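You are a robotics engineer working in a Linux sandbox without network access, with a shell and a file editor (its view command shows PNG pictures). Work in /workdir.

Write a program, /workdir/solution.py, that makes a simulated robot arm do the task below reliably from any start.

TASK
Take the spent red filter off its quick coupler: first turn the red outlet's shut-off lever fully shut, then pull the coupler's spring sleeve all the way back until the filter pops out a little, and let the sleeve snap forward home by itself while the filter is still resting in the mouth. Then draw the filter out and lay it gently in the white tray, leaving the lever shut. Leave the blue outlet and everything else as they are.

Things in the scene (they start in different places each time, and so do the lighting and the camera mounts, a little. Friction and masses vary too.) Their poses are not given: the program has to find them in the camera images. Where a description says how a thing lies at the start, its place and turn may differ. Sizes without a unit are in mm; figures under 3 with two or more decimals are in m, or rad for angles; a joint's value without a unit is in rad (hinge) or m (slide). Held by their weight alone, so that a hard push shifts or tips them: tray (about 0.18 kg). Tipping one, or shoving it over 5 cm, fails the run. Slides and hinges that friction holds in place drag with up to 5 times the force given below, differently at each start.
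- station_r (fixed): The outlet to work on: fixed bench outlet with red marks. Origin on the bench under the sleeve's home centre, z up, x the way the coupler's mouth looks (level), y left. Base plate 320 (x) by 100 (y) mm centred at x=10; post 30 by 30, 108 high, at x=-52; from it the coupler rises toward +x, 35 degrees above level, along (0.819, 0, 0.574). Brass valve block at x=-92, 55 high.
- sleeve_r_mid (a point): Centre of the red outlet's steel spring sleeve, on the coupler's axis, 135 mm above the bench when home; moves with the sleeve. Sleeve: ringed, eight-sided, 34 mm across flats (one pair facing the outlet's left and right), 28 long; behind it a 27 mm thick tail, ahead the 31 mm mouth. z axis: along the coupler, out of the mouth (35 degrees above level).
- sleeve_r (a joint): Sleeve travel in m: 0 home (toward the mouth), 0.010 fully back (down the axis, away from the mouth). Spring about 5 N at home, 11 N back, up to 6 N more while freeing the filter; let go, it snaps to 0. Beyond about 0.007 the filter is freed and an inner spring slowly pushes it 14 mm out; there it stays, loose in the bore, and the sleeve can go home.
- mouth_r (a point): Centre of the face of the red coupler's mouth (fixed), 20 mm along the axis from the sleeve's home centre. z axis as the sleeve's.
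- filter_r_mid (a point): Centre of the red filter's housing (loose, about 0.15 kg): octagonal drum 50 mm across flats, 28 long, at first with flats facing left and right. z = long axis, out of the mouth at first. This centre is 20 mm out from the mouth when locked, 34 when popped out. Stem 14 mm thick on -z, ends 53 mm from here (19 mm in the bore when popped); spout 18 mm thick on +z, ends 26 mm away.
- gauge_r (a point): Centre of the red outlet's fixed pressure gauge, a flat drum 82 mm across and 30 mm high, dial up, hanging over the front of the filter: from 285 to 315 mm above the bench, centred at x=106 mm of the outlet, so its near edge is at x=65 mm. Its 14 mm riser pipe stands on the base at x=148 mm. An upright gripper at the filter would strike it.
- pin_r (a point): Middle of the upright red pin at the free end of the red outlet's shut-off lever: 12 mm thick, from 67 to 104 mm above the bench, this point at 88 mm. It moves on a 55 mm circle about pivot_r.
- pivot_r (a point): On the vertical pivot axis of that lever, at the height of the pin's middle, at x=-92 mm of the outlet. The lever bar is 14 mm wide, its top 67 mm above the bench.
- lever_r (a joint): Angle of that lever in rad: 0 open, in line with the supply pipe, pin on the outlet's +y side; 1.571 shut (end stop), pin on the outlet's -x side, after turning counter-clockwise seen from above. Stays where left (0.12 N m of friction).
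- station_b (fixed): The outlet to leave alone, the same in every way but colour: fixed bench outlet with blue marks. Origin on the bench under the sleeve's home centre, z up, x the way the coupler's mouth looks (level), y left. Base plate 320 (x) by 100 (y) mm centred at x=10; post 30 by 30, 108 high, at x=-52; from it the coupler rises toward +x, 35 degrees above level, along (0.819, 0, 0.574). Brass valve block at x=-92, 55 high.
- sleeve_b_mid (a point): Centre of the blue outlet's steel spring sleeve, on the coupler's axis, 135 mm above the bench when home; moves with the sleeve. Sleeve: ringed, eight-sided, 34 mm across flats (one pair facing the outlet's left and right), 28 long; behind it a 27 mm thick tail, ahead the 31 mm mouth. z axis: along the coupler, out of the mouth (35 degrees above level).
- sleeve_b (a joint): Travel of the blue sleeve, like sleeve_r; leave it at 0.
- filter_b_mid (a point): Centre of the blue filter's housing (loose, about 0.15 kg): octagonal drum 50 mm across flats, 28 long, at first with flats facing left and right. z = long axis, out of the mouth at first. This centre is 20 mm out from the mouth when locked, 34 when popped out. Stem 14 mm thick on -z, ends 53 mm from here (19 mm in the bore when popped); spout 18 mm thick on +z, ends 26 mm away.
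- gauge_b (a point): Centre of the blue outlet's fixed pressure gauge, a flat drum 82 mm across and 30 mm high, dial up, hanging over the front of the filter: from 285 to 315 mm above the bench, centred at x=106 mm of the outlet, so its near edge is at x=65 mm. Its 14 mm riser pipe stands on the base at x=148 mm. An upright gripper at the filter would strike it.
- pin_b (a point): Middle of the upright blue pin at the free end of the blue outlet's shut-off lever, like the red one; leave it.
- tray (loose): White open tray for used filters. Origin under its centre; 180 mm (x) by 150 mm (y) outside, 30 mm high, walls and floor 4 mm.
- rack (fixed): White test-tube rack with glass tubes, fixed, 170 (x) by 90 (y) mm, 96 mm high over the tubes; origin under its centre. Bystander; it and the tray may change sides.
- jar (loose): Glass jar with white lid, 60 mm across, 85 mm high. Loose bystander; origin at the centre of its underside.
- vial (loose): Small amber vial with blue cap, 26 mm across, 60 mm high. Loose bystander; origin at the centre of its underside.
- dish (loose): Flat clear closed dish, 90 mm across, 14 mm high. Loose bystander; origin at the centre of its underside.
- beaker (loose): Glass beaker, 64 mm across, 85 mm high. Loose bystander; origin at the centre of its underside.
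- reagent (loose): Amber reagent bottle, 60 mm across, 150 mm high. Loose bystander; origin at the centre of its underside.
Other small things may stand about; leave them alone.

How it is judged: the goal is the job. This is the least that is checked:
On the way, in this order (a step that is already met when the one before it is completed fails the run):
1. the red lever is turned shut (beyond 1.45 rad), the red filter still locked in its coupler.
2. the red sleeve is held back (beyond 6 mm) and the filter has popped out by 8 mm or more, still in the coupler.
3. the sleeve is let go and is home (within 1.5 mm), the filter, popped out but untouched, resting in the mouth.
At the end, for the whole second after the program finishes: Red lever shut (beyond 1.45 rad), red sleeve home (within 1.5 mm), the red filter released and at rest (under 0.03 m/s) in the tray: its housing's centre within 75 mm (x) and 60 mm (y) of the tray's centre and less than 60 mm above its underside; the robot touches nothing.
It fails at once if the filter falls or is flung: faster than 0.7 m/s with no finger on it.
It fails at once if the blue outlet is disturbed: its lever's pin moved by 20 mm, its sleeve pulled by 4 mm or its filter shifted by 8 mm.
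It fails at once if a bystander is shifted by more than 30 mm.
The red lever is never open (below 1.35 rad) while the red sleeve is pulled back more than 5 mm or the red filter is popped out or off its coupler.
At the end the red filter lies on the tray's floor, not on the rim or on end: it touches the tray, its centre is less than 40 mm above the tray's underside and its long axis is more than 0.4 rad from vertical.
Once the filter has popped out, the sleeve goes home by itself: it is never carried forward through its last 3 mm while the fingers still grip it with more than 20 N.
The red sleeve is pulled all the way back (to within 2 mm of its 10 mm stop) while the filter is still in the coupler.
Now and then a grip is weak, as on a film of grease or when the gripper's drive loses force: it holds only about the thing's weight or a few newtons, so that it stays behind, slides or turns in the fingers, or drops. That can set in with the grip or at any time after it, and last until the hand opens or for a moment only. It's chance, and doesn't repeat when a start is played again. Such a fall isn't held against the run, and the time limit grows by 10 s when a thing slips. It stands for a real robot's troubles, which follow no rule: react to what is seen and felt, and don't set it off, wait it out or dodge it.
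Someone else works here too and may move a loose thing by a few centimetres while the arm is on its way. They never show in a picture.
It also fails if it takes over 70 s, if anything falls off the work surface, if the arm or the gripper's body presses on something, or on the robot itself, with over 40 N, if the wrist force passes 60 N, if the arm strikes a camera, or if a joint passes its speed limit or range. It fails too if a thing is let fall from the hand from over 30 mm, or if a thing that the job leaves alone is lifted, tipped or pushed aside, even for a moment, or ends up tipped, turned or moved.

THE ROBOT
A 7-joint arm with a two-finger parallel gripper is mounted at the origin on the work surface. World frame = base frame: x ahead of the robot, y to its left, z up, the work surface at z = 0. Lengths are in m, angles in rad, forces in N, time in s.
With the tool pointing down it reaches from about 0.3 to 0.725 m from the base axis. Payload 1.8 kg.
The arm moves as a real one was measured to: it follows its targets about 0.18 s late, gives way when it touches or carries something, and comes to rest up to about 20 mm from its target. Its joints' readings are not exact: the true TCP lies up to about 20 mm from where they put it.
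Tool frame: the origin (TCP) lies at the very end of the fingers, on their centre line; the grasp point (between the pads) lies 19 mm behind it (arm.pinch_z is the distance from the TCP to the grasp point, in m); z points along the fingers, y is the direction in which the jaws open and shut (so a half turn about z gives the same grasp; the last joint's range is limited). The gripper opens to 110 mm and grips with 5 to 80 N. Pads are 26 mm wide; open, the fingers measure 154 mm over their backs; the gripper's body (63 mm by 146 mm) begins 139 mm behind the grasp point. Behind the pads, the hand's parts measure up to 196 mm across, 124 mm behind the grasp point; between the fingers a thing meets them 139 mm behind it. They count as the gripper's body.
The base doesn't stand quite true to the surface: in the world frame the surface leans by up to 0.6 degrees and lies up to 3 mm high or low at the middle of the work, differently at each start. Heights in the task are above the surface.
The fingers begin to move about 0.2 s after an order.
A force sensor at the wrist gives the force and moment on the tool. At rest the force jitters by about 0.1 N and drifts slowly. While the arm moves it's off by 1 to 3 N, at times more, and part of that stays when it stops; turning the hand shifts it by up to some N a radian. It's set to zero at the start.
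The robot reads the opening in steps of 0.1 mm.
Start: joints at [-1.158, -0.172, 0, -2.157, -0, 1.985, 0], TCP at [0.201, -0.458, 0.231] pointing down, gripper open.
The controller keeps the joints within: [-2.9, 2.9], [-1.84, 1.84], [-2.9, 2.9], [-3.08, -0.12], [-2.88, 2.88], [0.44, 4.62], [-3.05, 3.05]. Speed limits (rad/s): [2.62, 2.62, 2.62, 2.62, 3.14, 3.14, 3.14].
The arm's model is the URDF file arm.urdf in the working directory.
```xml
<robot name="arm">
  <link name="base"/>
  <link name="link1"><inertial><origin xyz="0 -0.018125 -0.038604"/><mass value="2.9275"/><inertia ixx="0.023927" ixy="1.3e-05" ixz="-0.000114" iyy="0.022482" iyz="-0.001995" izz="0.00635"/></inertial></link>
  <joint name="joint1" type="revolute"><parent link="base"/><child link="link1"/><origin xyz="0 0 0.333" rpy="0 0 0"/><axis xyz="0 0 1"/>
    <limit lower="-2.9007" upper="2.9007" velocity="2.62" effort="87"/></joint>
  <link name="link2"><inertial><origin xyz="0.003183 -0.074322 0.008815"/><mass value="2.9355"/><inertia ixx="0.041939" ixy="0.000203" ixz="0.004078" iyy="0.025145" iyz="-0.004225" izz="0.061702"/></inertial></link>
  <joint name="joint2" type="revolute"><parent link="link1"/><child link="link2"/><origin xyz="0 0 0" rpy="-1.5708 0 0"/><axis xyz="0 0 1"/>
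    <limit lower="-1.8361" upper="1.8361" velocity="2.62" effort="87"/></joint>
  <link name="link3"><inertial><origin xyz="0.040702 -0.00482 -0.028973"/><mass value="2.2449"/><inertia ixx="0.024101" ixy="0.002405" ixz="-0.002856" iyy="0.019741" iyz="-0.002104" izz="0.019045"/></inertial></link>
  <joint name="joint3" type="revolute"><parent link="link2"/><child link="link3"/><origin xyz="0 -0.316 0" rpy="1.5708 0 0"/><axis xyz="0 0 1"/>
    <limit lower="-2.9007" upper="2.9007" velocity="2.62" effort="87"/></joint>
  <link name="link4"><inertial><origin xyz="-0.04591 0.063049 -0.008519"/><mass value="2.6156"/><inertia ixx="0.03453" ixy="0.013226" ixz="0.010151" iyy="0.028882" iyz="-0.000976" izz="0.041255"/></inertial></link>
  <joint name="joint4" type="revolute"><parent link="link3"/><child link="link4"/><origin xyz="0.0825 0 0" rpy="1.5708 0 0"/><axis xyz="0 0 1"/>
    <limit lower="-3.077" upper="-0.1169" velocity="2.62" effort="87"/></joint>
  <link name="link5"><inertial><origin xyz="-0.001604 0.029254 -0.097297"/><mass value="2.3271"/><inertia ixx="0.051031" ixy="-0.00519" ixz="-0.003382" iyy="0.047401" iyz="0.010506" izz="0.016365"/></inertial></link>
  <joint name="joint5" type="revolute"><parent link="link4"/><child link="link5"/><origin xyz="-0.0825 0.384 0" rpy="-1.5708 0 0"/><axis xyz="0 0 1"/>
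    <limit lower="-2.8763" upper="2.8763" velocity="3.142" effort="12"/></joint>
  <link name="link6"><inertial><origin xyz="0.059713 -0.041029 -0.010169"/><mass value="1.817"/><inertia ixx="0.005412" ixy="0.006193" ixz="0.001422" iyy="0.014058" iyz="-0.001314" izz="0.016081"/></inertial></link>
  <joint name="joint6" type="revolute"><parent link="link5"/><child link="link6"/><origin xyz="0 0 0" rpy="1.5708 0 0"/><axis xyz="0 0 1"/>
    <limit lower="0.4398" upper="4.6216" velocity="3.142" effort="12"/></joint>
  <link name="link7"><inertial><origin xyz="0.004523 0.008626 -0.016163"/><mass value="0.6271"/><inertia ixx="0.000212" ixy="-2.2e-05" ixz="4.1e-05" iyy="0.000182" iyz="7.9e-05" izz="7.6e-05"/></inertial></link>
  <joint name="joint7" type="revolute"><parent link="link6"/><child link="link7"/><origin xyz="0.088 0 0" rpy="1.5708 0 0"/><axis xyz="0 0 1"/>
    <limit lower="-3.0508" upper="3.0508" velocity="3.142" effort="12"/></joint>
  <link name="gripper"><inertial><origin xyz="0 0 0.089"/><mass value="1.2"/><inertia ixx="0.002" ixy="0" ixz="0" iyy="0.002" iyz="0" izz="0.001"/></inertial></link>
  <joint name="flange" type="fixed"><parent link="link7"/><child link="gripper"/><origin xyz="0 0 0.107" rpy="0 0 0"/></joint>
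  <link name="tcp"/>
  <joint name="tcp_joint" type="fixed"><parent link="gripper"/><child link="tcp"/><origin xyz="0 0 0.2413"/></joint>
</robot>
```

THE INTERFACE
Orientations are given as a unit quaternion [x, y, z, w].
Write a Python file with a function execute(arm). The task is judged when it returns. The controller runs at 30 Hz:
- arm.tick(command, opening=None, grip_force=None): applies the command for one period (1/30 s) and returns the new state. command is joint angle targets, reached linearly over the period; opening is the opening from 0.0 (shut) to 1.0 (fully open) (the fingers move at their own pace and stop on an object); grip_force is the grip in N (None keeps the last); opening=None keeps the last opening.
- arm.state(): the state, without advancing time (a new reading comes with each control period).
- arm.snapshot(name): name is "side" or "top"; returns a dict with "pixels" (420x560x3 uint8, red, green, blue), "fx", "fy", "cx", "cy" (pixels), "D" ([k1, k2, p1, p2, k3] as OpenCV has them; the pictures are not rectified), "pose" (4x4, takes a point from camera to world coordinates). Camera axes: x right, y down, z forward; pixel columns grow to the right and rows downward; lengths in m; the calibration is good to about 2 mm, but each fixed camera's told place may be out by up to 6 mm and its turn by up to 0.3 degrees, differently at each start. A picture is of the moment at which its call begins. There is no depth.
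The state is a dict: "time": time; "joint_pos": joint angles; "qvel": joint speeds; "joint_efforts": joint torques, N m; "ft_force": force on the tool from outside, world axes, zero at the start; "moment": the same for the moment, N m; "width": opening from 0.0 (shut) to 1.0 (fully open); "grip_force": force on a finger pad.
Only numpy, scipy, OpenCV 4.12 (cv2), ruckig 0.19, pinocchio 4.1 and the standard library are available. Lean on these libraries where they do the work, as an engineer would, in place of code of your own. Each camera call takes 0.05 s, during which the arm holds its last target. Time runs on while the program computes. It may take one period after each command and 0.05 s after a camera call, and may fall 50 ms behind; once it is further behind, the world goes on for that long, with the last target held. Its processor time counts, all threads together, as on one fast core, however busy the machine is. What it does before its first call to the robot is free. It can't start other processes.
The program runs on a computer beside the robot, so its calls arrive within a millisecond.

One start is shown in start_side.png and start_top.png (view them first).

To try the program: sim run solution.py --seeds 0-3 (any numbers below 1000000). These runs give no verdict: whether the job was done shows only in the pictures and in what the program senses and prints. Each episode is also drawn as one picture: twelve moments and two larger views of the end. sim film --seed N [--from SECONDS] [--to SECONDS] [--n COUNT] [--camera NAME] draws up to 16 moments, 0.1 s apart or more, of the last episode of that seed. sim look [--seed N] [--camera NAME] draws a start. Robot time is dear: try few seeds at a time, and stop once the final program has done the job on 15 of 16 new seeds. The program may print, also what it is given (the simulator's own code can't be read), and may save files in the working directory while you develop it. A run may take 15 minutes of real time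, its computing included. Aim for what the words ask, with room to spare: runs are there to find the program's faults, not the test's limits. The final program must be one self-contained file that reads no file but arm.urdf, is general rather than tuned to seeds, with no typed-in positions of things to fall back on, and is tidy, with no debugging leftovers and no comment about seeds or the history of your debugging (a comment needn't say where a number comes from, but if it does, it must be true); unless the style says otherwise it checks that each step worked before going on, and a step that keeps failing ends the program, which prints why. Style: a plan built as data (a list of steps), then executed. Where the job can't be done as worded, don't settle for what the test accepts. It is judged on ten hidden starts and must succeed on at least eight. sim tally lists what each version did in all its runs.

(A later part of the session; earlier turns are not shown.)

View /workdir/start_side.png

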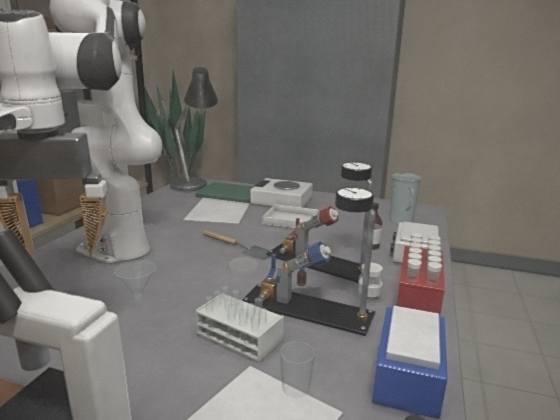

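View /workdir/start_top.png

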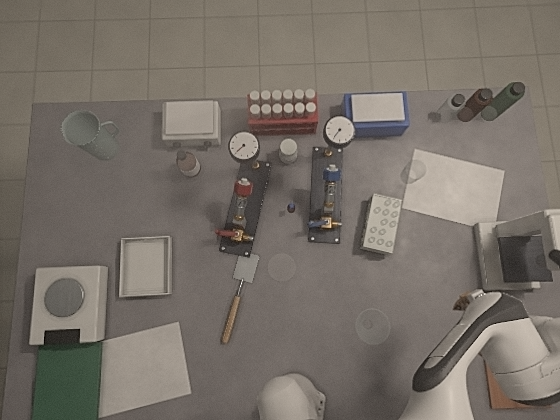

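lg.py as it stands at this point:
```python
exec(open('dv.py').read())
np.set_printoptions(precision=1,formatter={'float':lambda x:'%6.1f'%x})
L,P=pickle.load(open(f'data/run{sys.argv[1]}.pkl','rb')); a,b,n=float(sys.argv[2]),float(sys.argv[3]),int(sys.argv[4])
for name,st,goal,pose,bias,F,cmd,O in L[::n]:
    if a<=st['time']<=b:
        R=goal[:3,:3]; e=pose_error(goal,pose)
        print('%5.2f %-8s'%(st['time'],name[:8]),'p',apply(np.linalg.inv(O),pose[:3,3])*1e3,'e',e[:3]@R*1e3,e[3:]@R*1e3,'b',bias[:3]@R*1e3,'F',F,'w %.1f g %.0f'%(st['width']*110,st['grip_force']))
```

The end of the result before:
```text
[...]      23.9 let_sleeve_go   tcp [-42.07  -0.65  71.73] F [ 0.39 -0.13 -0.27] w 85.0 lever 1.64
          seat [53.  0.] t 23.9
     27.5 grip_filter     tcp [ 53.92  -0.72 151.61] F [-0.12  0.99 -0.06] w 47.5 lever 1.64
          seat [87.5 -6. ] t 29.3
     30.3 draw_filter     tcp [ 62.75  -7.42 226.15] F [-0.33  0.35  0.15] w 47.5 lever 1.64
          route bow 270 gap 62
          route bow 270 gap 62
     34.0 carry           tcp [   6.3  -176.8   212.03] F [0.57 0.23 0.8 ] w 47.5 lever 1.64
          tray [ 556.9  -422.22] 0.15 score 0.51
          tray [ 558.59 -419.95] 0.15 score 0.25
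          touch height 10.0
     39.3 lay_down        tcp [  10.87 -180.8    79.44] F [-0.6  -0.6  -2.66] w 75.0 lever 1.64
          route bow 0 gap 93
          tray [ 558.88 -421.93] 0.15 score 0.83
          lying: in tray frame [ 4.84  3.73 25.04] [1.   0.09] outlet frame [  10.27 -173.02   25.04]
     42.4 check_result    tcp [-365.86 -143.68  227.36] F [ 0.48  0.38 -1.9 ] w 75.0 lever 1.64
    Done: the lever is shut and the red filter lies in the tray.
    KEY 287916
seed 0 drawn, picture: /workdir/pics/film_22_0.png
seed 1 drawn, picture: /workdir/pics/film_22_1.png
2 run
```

```bash
cd /workdir; python3 lg.py 0 18 26.5 4; python3 lg.py 0 36 39.3 4; python3 lg.py 1 10.5 13.8 5
```

View /workdir/pics/film_22_1.png

```text
18.12 grip_sle p [   7.2   -0.5  116.0] e [   2.0   -0.5   -2.6] [   6.5    2.0    1.9] b [   7.2   -5.7    1.0] F [   0.0    0.0   -0.2] w 80.0 g 0
18.26 grip_sle p [   8.2    0.4  117.3] e [   0.5    0.4   -2.2] [   4.8    0.1    1.2] b [   7.6   -5.7    0.4] F [   0.0    0.2   -0.0] w 80.0 g 0
18.39 grip_sle p [   8.5    0.9  117.7] e [  -0.0    0.9   -2.0] [   3.7   -0.6    0.9] b [   7.6   -5.7    0.4] F [   0.2    0.0   -0.1] w 80.0 g 0
18.52 grip_sle p [   8.5    1.0  117.8] e [  -0.1    1.0   -2.0] [   3.5   -0.6    0.9] b [   7.6   -5.7    0.4] F [   0.1    0.1   -0.1] w 54.1 g 0
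18.66 grip_sle p [   9.1   -1.4  117.3] e [  -0.3   -1.4   -2.7] [   7.9   -0.2   -1.5] b [   7.6   -5.4    0.4] F [  -3.8    3.2   -7.0] w 32.8 g 8
18.79 grip_sle p [   9.1   -1.5  117.3] e [  -0.3   -1.5   -2.7] [   8.0   -0.1   -1.6] b [   7.6   -5.0    0.4] F [  -3.5    4.2   -9.5] w 31.3 g 60
18.93 grip_sle p [   9.1   -1.5  117.3] e [  -0.3   -1.5   -2.7] [   8.0   -0.2   -1.6] b [   7.6   -4.3    0.4] F [  -3.2    4.2   -9.3] w 31.3 g 60
19.06 grip_sle p [   9.1   -1.5  117.3] e [  -0.3   -1.5   -2.7] [   8.0   -0.1   -1.6] b [   7.6   -3.6    0.4] F [  -3.2    4.3   -9.3] w 31.3 g 60
19.19 grip_sle p [   9.1   -1.5  117.3] e [  -0.3   -1.5   -2.7] [   8.0   -0.1   -1.6] b [   7.6   -2.8    0.4] F [  -3.1    4.0   -9.4] w 31.3 g 60
19.32 pull_sle p [   9.1   -1.6  117.3] e [  -3.8   -1.6   -2.7] [   8.0   -0.1   -1.6] b [   7.6   -2.2   -1.1] F [  -3.0    3.5   -8.9] w 31.3 g 60
19.46 pull_sle p [   9.0   -1.6  117.3] e [  -8.4   -1.6   -2.7] [   8.0   -0.1   -1.6] b [   7.6   -1.8   -2.8] F [  -1.1    2.0   -5.5] w 31.3 g 60
19.59 pull_sle p [   9.0   -1.6  117.3] e [ -13.0   -1.6   -2.7] [   7.9   -1.1   -1.1] b [   7.6   -1.8   -3.5] F [   0.6    0.9   -3.0] w 31.3 g 60
19.73 pull_sle p [   9.0   -1.6  117.3] e [ -17.7   -1.6   -2.7] [   7.4   -4.4   -1.4] b [   7.6   -1.8   -3.8] F [   2.2    0.4   -1.6] w 31.3 g 60
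19.86 pull_sle p [   9.0   -1.6  117.3] e [ -22.4   -1.6   -2.7] [   6.8   -8.9   -1.9] b [   7.6   -1.8   -3.8] F [   3.6   -0.0   -0.8] w 31.3 g 60
19.99 pull_sle p [   9.0   -1.6  117.3] e [ -27.0   -1.6   -2.7] [   6.2  -13.9   -2.4] b [   7.6   -1.8   -3.8] F [   5.3   -0.2   -0.0] w 31.3 g 60
20.12 pull_sle p [   8.4   -1.5  116.8] e [ -30.9   -1.5   -2.7] [   5.6  -18.1   -2.9] b [   7.6   -1.8   -3.8] F [   6.3    0.1    0.3] w 31.3 g 60
20.26 pull_sle p [   6.7   -1.5  115.7] e [ -33.6   -1.5   -2.7] [   4.9  -21.0   -3.2] b [   7.6   -1.8   -3.8] F [   7.1    0.2    0.8] w 31.3 g 60
20.39 pull_sle p [   5.2   -1.4  114.6] e [ -36.4   -1.4   -2.7] [   4.0  -24.2   -3.8] b [   7.6   -1.8   -3.8] F [   8.3    0.4    1.5] w 31.3 g 60
20.52 pull_sle p [   3.5   -1.3  113.4] e [ -39.0   -1.3   -2.7] [   3.1  -26.9   -4.2] b [   7.6   -1.8   -3.7] F [   8.8    0.8    1.5] w 31.3 g 60
20.66 pull_sle p [   1.8   -1.3  112.2] e [ -41.6   -1.3   -2.7] [   2.2  -29.7   -4.7] b [   7.6   -1.8   -3.6] F [  10.2    0.7    2.8] w 31.3 g 60
20.79 pull_sle p [   0.7   -1.1  111.5] e [ -45.0   -1.1   -2.6] [   0.9  -33.7   -5.3] b [   7.6   -1.8   -3.2] F [  11.5    1.0    4.1] w 31.3 g 60
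20.93 pull_sle p [   0.7   -1.1  111.5] e [ -49.6   -1.1   -2.7] [  -0.3  -39.0   -6.3] b [   7.6   -1.8   -2.6] F [  13.2    1.3    3.5] w 31.3 g 60
21.06 pull_sle p [   0.7   -1.1  111.5] e [ -54.3   -1.1   -2.7] [  -1.1  -44.9   -7.1] b [   7.6   -1.8   -2.1] F [  14.7    1.2    3.7] w 31.3 g 60
21.19 pull_sle p [   0.7   -1.0  111.6] e [ -58.9   -1.0   -2.6] [  -0.5  -51.7   -7.7] b [   7.6   -1.8   -1.3] F [  16.5    0.6    6.3] w 31.3 g 60
21.32 pull_sle p [   0.8   -1.0  111.6] e [ -62.9   -1.0   -2.6] [  -0.0  -58.9   -8.4] b [   7.6   -1.8    0.3] F [  17.6   -0.3    9.0] w 31.3 g 60
21.46 pull_sle p [   0.8   -1.0  111.7] e [ -66.5   -1.0   -2.6] [  -0.2  -66.4   -9.1] b [   7.6   -1.8    2.3] F [  18.6   -0.7    9.2] w 31.3 g 60
21.59 pull_sle p [   0.8   -1.0  111.7] e [ -69.9   -1.0   -2.6] [  -0.9  -74.4   -9.7] b [   7.6   -1.8    4.2] F [  19.0   -0.0    7.2] w 31.3 g 60
21.73 pull_sle p [   0.9   -1.0  111.7] e [ -73.1   -1.0   -2.6] [  -1.3  -82.2  -10.3] b [   7.6   -1.8    5.6] F [  19.7    0.3    5.5] w 31.3 g 60
21.86 pull_sle p [   0.9   -1.0  111.7] e [ -76.0   -1.0   -2.6] [  -1.4  -89.1  -10.8] b [   7.6   -1.8    6.5] F [  20.4    0.7    4.6] w 31.3 g 60
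21.99 pull_sle p [   1.0   -1.0  111.7] e [ -78.6   -1.0   -2.6] [  -1.2  -95.1  -11.2] b [   7.6   -1.8    7.2] F [  20.9    0.8    3.7] w 31.3 g 60
22.12 pull_sle p [   1.0   -0.9  111.7] e [ -81.0   -0.9   -2.6] [  -0.9 -100.3  -11.6] b [   7.6   -1.8    7.7] F [  21.3    1.2    3.1] w 31.3 g 60
22.26 pull_sle p [   1.0   -0.9  111.8] e [ -83.2   -0.9   -2.6] [  -0.4 -105.0  -12.0] b [   7.6   -1.8    8.2] F [  21.9    1.2    3.0] w 31.3 g 60
22.39 pull_sle p [   1.0   -0.9  111.8] e [ -85.2   -0.9   -2.6] [   0.0 -109.1  -12.4] b [   7.6   -1.8    8.5] F [  22.4    1.3    2.7] w 31.3 g 60
22.52 pull_sle p [   1.1   -0.9  111.8] e [ -87.0   -0.9   -2.6] [   0.5 -112.9  -12.7] b [   7.6   -1.8    8.8] F [  22.9    1.4    2.6] w 31.3 g 60
22.66 pull_sle p [   1.1   -0.9  111.8] e [ -88.6   -0.9   -2.6] [   0.8 -116.2  -12.9] b [   7.6   -1.7    9.1] F [  23.3    1.7    2.3] w 31.3 g 60
22.79 pull_sle p [   1.1   -0.9  111.8] e [ -90.0   -0.9   -2.6] [   1.2 -119.2  -13.1] b [   7.6   -1.7    9.3] F [  23.6    1.6    2.2] w 31.3 g 60
22.93 pull_sle p [   1.1   -0.9  111.8] e [ -91.3   -0.9   -2.6] [   1.5 -121.8  -13.3] b [   7.6   -1.7    9.5] F [  24.2    1.5    2.2] w 31.3 g 60
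23.06 pull_sle p [   1.1   -0.9  111.8] e [ -92.4   -0.9   -2.6] [   1.8 -124.2  -13.5] b [   7.6   -1.7    9.7] F [  24.4    1.8    2.0] w 31.3 g 60
23.19 pull_sle p [   1.1   -0.9  111.8] e [ -93.4   -0.9   -2.6] [   2.1 -126.4  -13.6] b [   7.6   -1.6    9.8] F [  24.6    1.9    1.9] w 31.3 g 60
23.53 let_slee p [   1.1   -0.9  111.8] e [ -91.8   -0.9   -2.6] [   2.5 -129.6  -13.8] b [   7.6   -1.5    9.9] F [  25.0    1.7    2.0] w 31.3 g 60
23.67 let_slee p [   1.2   -0.9  111.8] e [ -87.4   -0.9   -2.7] [   2.5 -129.6  -13.9] b [   7.6   -1.4   10.0] F [  24.6    1.4    1.6] w 31.3 g 60
23.80 let_slee p [   1.2   -1.0  111.8] e [ -83.3   -1.0   -2.7] [   2.6 -129.6  -14.1] b [   7.6   -1.4   10.0] F [  24.1    0.8    0.9] w 31.3 g 60
23.93 let_slee p [   1.3   -1.1  111.9] e [ -79.5   -1.1   -2.7] [   2.6 -129.6  -14.3] b [   7.6   -1.4   10.0] F [  22.6    0.8    0.0] w 31.3 g 60
24.07 let_slee p [   1.3   -1.1  111.9] e [ -76.4   -1.1   -2.7] [   2.8 -129.4  -15.1] b [   7.6   -1.4   10.0] F [  21.3    0.9   -0.6] w 31.3 g 60
24.20 let_slee p [   1.3   -1.1  111.9] e [ -76.4   -1.1   -2.7] [   3.2 -128.3  -17.4] b [   7.6   -1.4   10.0] F [  21.0    0.4    0.8] w 31.3 g 60
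24.33 let_slee p [  -6.0    0.3  105.4] e [ -66.6    0.3   -3.8] [  -3.0 -109.1  -21.1] b [   7.6   -1.4   10.0] F [   5.5   -0.3   -1.0] w 45.5 g 0
24.47 let_slee p [ -36.0   -0.7   76.9] e [ -25.7   -0.7  -10.0] [  -8.0  -44.0   -8.3] b [   7.6   -1.4   10.0] F [  -1.7    0.5   -0.6] w 81.2 g 0
24.60 let_slee p [ -46.6   -4.0   64.8] e [  15.8   -3.5   -3.1] [   6.9   23.6    8.9] b [   0.0    0.0    0.0] F [  -1.3    0.4    0.5] w 84.8 g 0
24.73 let_slee p [ -44.3   -2.3   66.8] e [  12.7   -1.8   -2.9] [   4.8   19.9    7.2] b [   0.0    0.0    0.0] F [  -0.2   -0.0   -0.3] w 85.0 g 0
24.97 grip_fil p [ -41.9   -0.5   69.2] e [   9.5    0.1   -2.5] [   2.2   15.7    5.3] b [   1.0   -0.0   -0.3] F [   0.4   -0.4   -0.2] w 85.0 g 0
25.10 grip_fil p [ -41.8   -0.4   69.4] e [  11.5    0.1   -2.5] [   1.9   14.7    5.1] b [   2.3   -0.0   -0.6] F [   0.2   -0.1   -0.1] w 85.0 g 0
25.23 grip_fil p [ -40.4    0.1   70.5] e [  16.2    0.6   -2.8] [   0.8   10.2    3.0] b [   3.5    0.0   -0.9] F [   0.3    0.1   -0.1] w 85.0 g 0
25.37 grip_fil p [ -35.6    0.1   73.8] e [  21.8    0.5   -3.7] [   1.3    2.3   -1.7] b [   4.7    0.1   -1.3] F [  -0.4   -0.0   -0.4] w 85.0 g 0
25.50 grip_fil p [ -27.0   -1.0   79.6] e [  25.9   -0.8   -5.1] [   7.5   -1.8   -3.1] b [   5.8    0.2   -1.8] F [  -0.1   -0.3    0.3] w 85.0 g 0
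25.63 grip_fil p [ -14.7   -2.6   88.9] e [  26.0   -2.4   -6.0] [  15.1   -4.7   -3.3] b [   6.9    0.0   -2.4] F [  -0.0    0.3    0.4] w 85.0 g 0
25.77 grip_fil p [  -1.5   -3.2  100.3] e [  24.0   -3.0   -5.8] [  18.2   -6.3   -3.6] b [   7.7   -0.3   -3.1] F [   0.2   -0.5   -0.8] w 85.0 g 0
25.90 grip_fil p [  11.1   -2.9  112.0] e [  22.4   -2.8   -4.9] [  17.0   -6.5   -4.1] b [   8.2   -0.7   -3.7] F [   0.4   -0.2    0.2] w 85.0 g 0
26.03 grip_fil p [  23.0   -2.5  123.1] e [  20.9   -2.5   -4.0] [  15.1   -5.6   -4.3] b [   8.5   -1.0   -4.2] F [   0.3    0.2   -0.4] w 85.0 g 0
26.17 grip_fil p [  34.1   -1.6  133.8] e [  17.0   -1.6   -2.7] [  11.4   -4.1   -4.2] b [   8.8   -1.3   -4.5] F [   0.4   -0.1    0.5] w 85.0 g 0
26.30 grip_fil p [  43.8   -0.6  143.6] e [   9.9   -0.5   -0.9] [   6.2   -3.6   -3.9] b [   9.0   -1.4   -4.6] F [   0.6   -0.4    0.1] w 85.0 g 0
26.43 grip_fil p [  50.5    0.2  150.6] e [   2.5    0.2    0.8] [   2.1   -4.0   -3.6] b [   9.0   -1.4   -4.6] F [   1.2    0.4   -0.0] w 85.0 g 0
36.06 lay_down p [ -24.0 -495.0   59.6] e [  -1.8   -2.3    5.8] [  -7.5    8.3    5.6] b [   1.9    3.7   -9.9] F [  -0.0   -0.1   -0.2] w 47.5 g 50
36.19 lay_down p [ -24.7 -494.6   57.8] e [  -1.1   -1.9    7.3] [  -6.1    6.4    5.6] b [   1.7    3.4   -9.6] F [  -0.2   -0.2    0.1] w 47.5 g 50
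36.33 lay_down p [ -25.8 -494.0   55.3] e [  -0.1   -1.1    8.2] [  -4.7    4.8    5.9] b [   1.6    3.2   -9.2] F [  -0.1   -0.0    0.3] w 47.5 g 50
36.46 lay_down p [ -26.9 -493.3   52.8] e [   1.0   -0.4    9.0] [  -3.4    3.1    6.1] b [   1.6    3.1   -8.6] F [  -0.3   -0.1    0.1] w 47.5 g 50
36.59 lay_down p [ -27.5 -492.9   50.0] e [   1.6    0.1    9.5] [  -2.2    1.8    6.4] b [   1.8    3.0   -7.9] F [   0.0   -0.3   -0.1] w 47.5 g 50
36.73 lay_down p [ -27.7 -492.8   46.4] e [   1.8    0.2    9.2] [  -1.5    1.0    6.6] b [   2.0    3.1   -7.2] F [  -0.0   -0.3    0.3] w 47.5 g 50
36.86 lay_down p [ -27.6 -492.9   42.2] e [   1.7    0.2    8.4] [  -1.1    0.8    6.6] b [   2.2    3.1   -6.6] F [  -0.2   -0.1   -0.1] w 47.5 g 50
36.99 lay_down p [ -27.4 -493.0   38.0] e [   1.6    0.0    7.5] [  -1.0    0.9    6.8] b [   2.5    3.1   -6.0] F [   0.1   -0.3   -0.0] w 47.5 g 50
37.12 lay_down p [ -27.2 -493.2   33.9] e [   1.3   -0.1    6.8] [  -0.9    1.0    6.8] b [   2.7    3.1   -5.6] F [  -0.0    0.0   -0.1] w 47.5 g 50
37.26 lay_down p [ -27.0 -493.3   30.1] e [   1.1   -0.2    6.2] [  -0.8    1.0    6.9] b [   2.8    3.1   -5.3] F [  -0.1    0.1   -0.2] w 47.5 g 50
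37.39 lay_down p [ -26.8 -493.4   26.4] e [   1.0   -0.3    5.9] [  -0.6    1.0    7.0] b [   3.0    3.0   -5.1] F [   0.1   -0.1   -0.0] w 47.5 g 50
37.52 lay_down p [ -26.6 -493.5   22.8] e [   0.8   -0.4    5.6] [  -0.4    0.9    7.1] b [   3.1    3.0   -4.9] F [  -0.2    0.2    0.3] w 47.5 g 50
37.66 lay_down p [ -26.5 -493.6   19.3] e [   0.7   -0.5    5.4] [  -0.3    0.9    7.1] b [   3.2    2.9   -4.7] F [  -0.4    0.1    0.1] w 47.5 g 50
37.79 lay_down p [ -25.3 -494.2   18.9] e [  -0.4   -1.2    5.9] [   1.9   -2.2    7.3] b [   3.2    2.9   -4.6] F [  -0.7   -0.4   -3.4] w 47.5 g 50
37.92 lay_down p [ -25.0 -494.4   18.9] e [  -0.7   -1.4    5.9] [   2.6   -3.2    7.4] b [   3.2    2.9   -4.6] F [  -0.6   -0.5   -3.6] w 47.5 g 50
38.06 lay_down p [ -25.0 -494.4   18.9] e [  -0.7   -1.4    5.9] [   2.7   -3.2    7.3] b [   3.2    2.9   -4.6] F [  -0.8   -0.8   -3.6] w 47.5 g 50
38.19 lay_down p [ -24.8 -494.5   18.5] e [  -0.9   -1.5    5.5] [   3.0   -3.6    7.4] b [   3.2    2.9   -4.6] F [  -0.1   -0.1   -2.0] w 68.3 g 0
38.33 lay_down p [ -24.8 -494.5   17.1] e [  -0.9   -1.5    4.1] [   2.8   -3.2    7.4] b [   3.2    2.8   -4.5] F [   0.1   -0.4   -1.8] w 74.6 g 0
38.46 lay_down p [ -25.0 -494.4   16.3] e [  -0.7   -1.4    0.3] [   2.3   -2.6    7.4] b [   3.1    2.6   -4.0] F [   0.0   -0.2   -2.0] w 74.9 g 0
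38.59 lay_down p [ -25.0 -494.4   16.2] e [  -0.7   -1.5  -11.2] [   2.3   -2.4    7.4] b [   3.0    2.5   -3.6] F [   0.1   -0.1   -1.8] w 75.0 g 0
38.73 lay_down p [ -24.3 -494.7   17.4] e [  -1.5   -2.0  -26.4] [   3.7   -4.6    7.6] b [   2.9    2.3   -3.8] F [  -0.1   -0.4   -0.9] w 75.0 g 0
38.86 lay_down p [ -20.9 -496.5   25.6] e [  -4.8   -4.1  -34.9] [  10.3  -14.4    7.9] b [   2.5    1.9   -5.2] F [  -0.3   -0.5   -1.0] w 75.0 g 0
38.99 lay_down p [ -19.6 -496.9   41.7] e [  -6.1   -4.7  -33.7] [  11.2  -16.4    8.2] b [   1.8    1.3   -7.1] F [   0.2   -0.6   -1.3] w 75.0 g 0
39.12 lay_down p [ -19.2 -496.9   61.9] e [  -6.6   -4.7  -20.4] [  11.5  -17.8    8.4] b [   1.0    0.7   -8.9] F [  -0.2   -0.5   -1.6] w 75.0 g 0
39.26 check_re p [ -19.5 -496.5   78.5] e [  -6.3   -4.3   -4.6] [  13.5  -21.5    8.6] b [   0.1    0.1   -9.8] F [  -0.5   -0.5   -2.2] w 75.0 g 0
10.52 turn_lev p [-130.2   39.1   76.3] e [  -3.2   17.5   -1.7] [  -7.9   -0.2 -135.3] b [  -6.4   15.9   -4.0] F [   1.3  -10.4   -1.8] w 9.2 g 20
10.68 turn_lev p [-137.6   31.6   76.3] e [  -1.5   14.7   -1.7] [  -8.0   -1.3 -132.5] b [  -9.0   17.9   -4.4] F [   1.4  -10.6   -2.4] w 9.2 g 20
10.85 turn_lev p [-143.1   24.0   76.5] e [  -0.1   13.1   -1.5] [  -6.5   -5.1 -132.0] b [ -11.0   18.8   -4.7] F [   6.7   -9.4    3.4] w 9.2 g 20
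11.02 turn_lev p [-146.2   17.4   76.4] e [   0.4   13.1   -1.6] [  -3.0   -9.9 -124.3] b [ -12.1   19.3   -4.7] F [   8.7   -7.6    3.1] w 9.2 g 20
11.18 turn_lev p [-148.2   10.9   76.4] e [   1.2   11.4   -1.6] [  -1.3  -11.0  -83.2] b [ -12.5   20.4   -4.8] F [   6.7   -8.6    0.9] w 9.2 g 20
11.35 turn_lev p [-149.3    5.2   76.4] e [   2.3    8.9   -1.6] [  -0.2  -11.9   -6.9] b [ -11.5   22.5   -5.1] F [   4.5  -11.0   -1.7] w 9.2 g 20
11.52 turn_lev p [-149.7    2.3   76.4] e [   2.7    9.3   -1.6] [  -2.3   -9.8   12.3] b [ -10.6   24.3   -5.4] F [   3.6  -10.9   -1.6] w 9.2 g 20
11.68 turn_lev p [-150.0   -0.0   76.5] e [   3.0   10.1   -1.5] [  -6.6   -5.9   15.0] b [  -9.8   26.5   -5.7] F [   2.7  -11.3   -1.8] w 9.2 g 20
11.85 turn_lev p [-150.4   -3.4   76.5] e [   3.4   10.0   -1.5] [ -10.4   -2.5   12.7] b [  -9.1   28.8   -6.0] F [   1.9  -11.9   -2.4] w 9.2 g 20
12.02 turn_lev p [-150.7   -4.9   76.5] e [   3.7   10.4   -1.5] [ -16.1    2.8   11.2] b [  -8.7   30.1   -6.3] F [   2.5  -14.3   -2.5] w 9.3 g 20
12.18 turn_lev p [-150.8   -4.9   76.5] e [   0.0   -0.0   -0.0] [  -0.5    0.4   -0.0] b [   0.0    0.0    0.0] F [   2.1  -15.4   -3.5] w 9.3 g 20
12.35 turn_lev p [-150.6   -4.0   76.3] e [  -0.1    0.9   -0.2] [  -2.3    1.6    0.8] b [   0.0    0.0    0.0] F [  -1.7   -3.2   -4.6] w 9.3 g 20
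12.52 leave_pi p [-150.7   -3.9   76.3] e [   0.0    0.0   -0.0] [  -0.0    0.0    0.0] b [   0.0    0.0    0.0] F [  -1.6   -3.5   -4.7] w 9.3 g 20
12.68 leave_pi p [-150.7   -3.9   76.3] e [  -0.0    0.0   -0.0] [   0.0    0.0    0.0] b [   0.0    0.0    0.0] F [  -1.5   -3.6   -4.7] w 9.3 g 20
12.85 leave_pi p [-150.7   -4.0   76.3] e [  -0.0   -0.0    0.0] [   0.0   -0.0   -0.0] b [   0.0    0.0    0.0] F [  -1.4   -3.6   -4.7] w 9.3 g 20
13.02 leave_pi p [-150.8   -3.9   76.1] e [   0.1    0.1   -0.2] [  -0.4    0.3   -0.1] b [   0.0    0.0    0.0] F [   0.4   -0.5   -0.4] w 23.5 g 0
13.18 leave_pi p [-151.4   -3.2   74.4] e [   0.7    0.7   -2.0] [  -3.0    2.8   -0.1] b [   0.0    0.0   -0.1] F [   0.4   -0.8   -0.2] w 49.0 g 0
13.35 leave_pi p [-151.7   -2.9   73.6] e [   0.8    0.7  -15.4] [  -4.2    3.9   -0.1] b [   0.2    0.2   -0.5] F [   0.6   -0.8   -0.2] w 50.0 g 0
13.52 leave_pi p [-150.2   -4.5   76.9] e [  -1.1   -1.6  -44.0] [  -2.0    1.8   -0.0] b [   0.3    0.3   -1.5] F [   0.1   -0.6    1.4] w 50.0 g 0
13.68 leave_pi p [-148.4   -6.2   99.6] e [  -3.1   -3.6  -51.4] [  -5.3    4.7    0.4] b [   0.0   -0.0   -4.5] F [   1.1   -0.1    1.7] w 50.0 g 0
```

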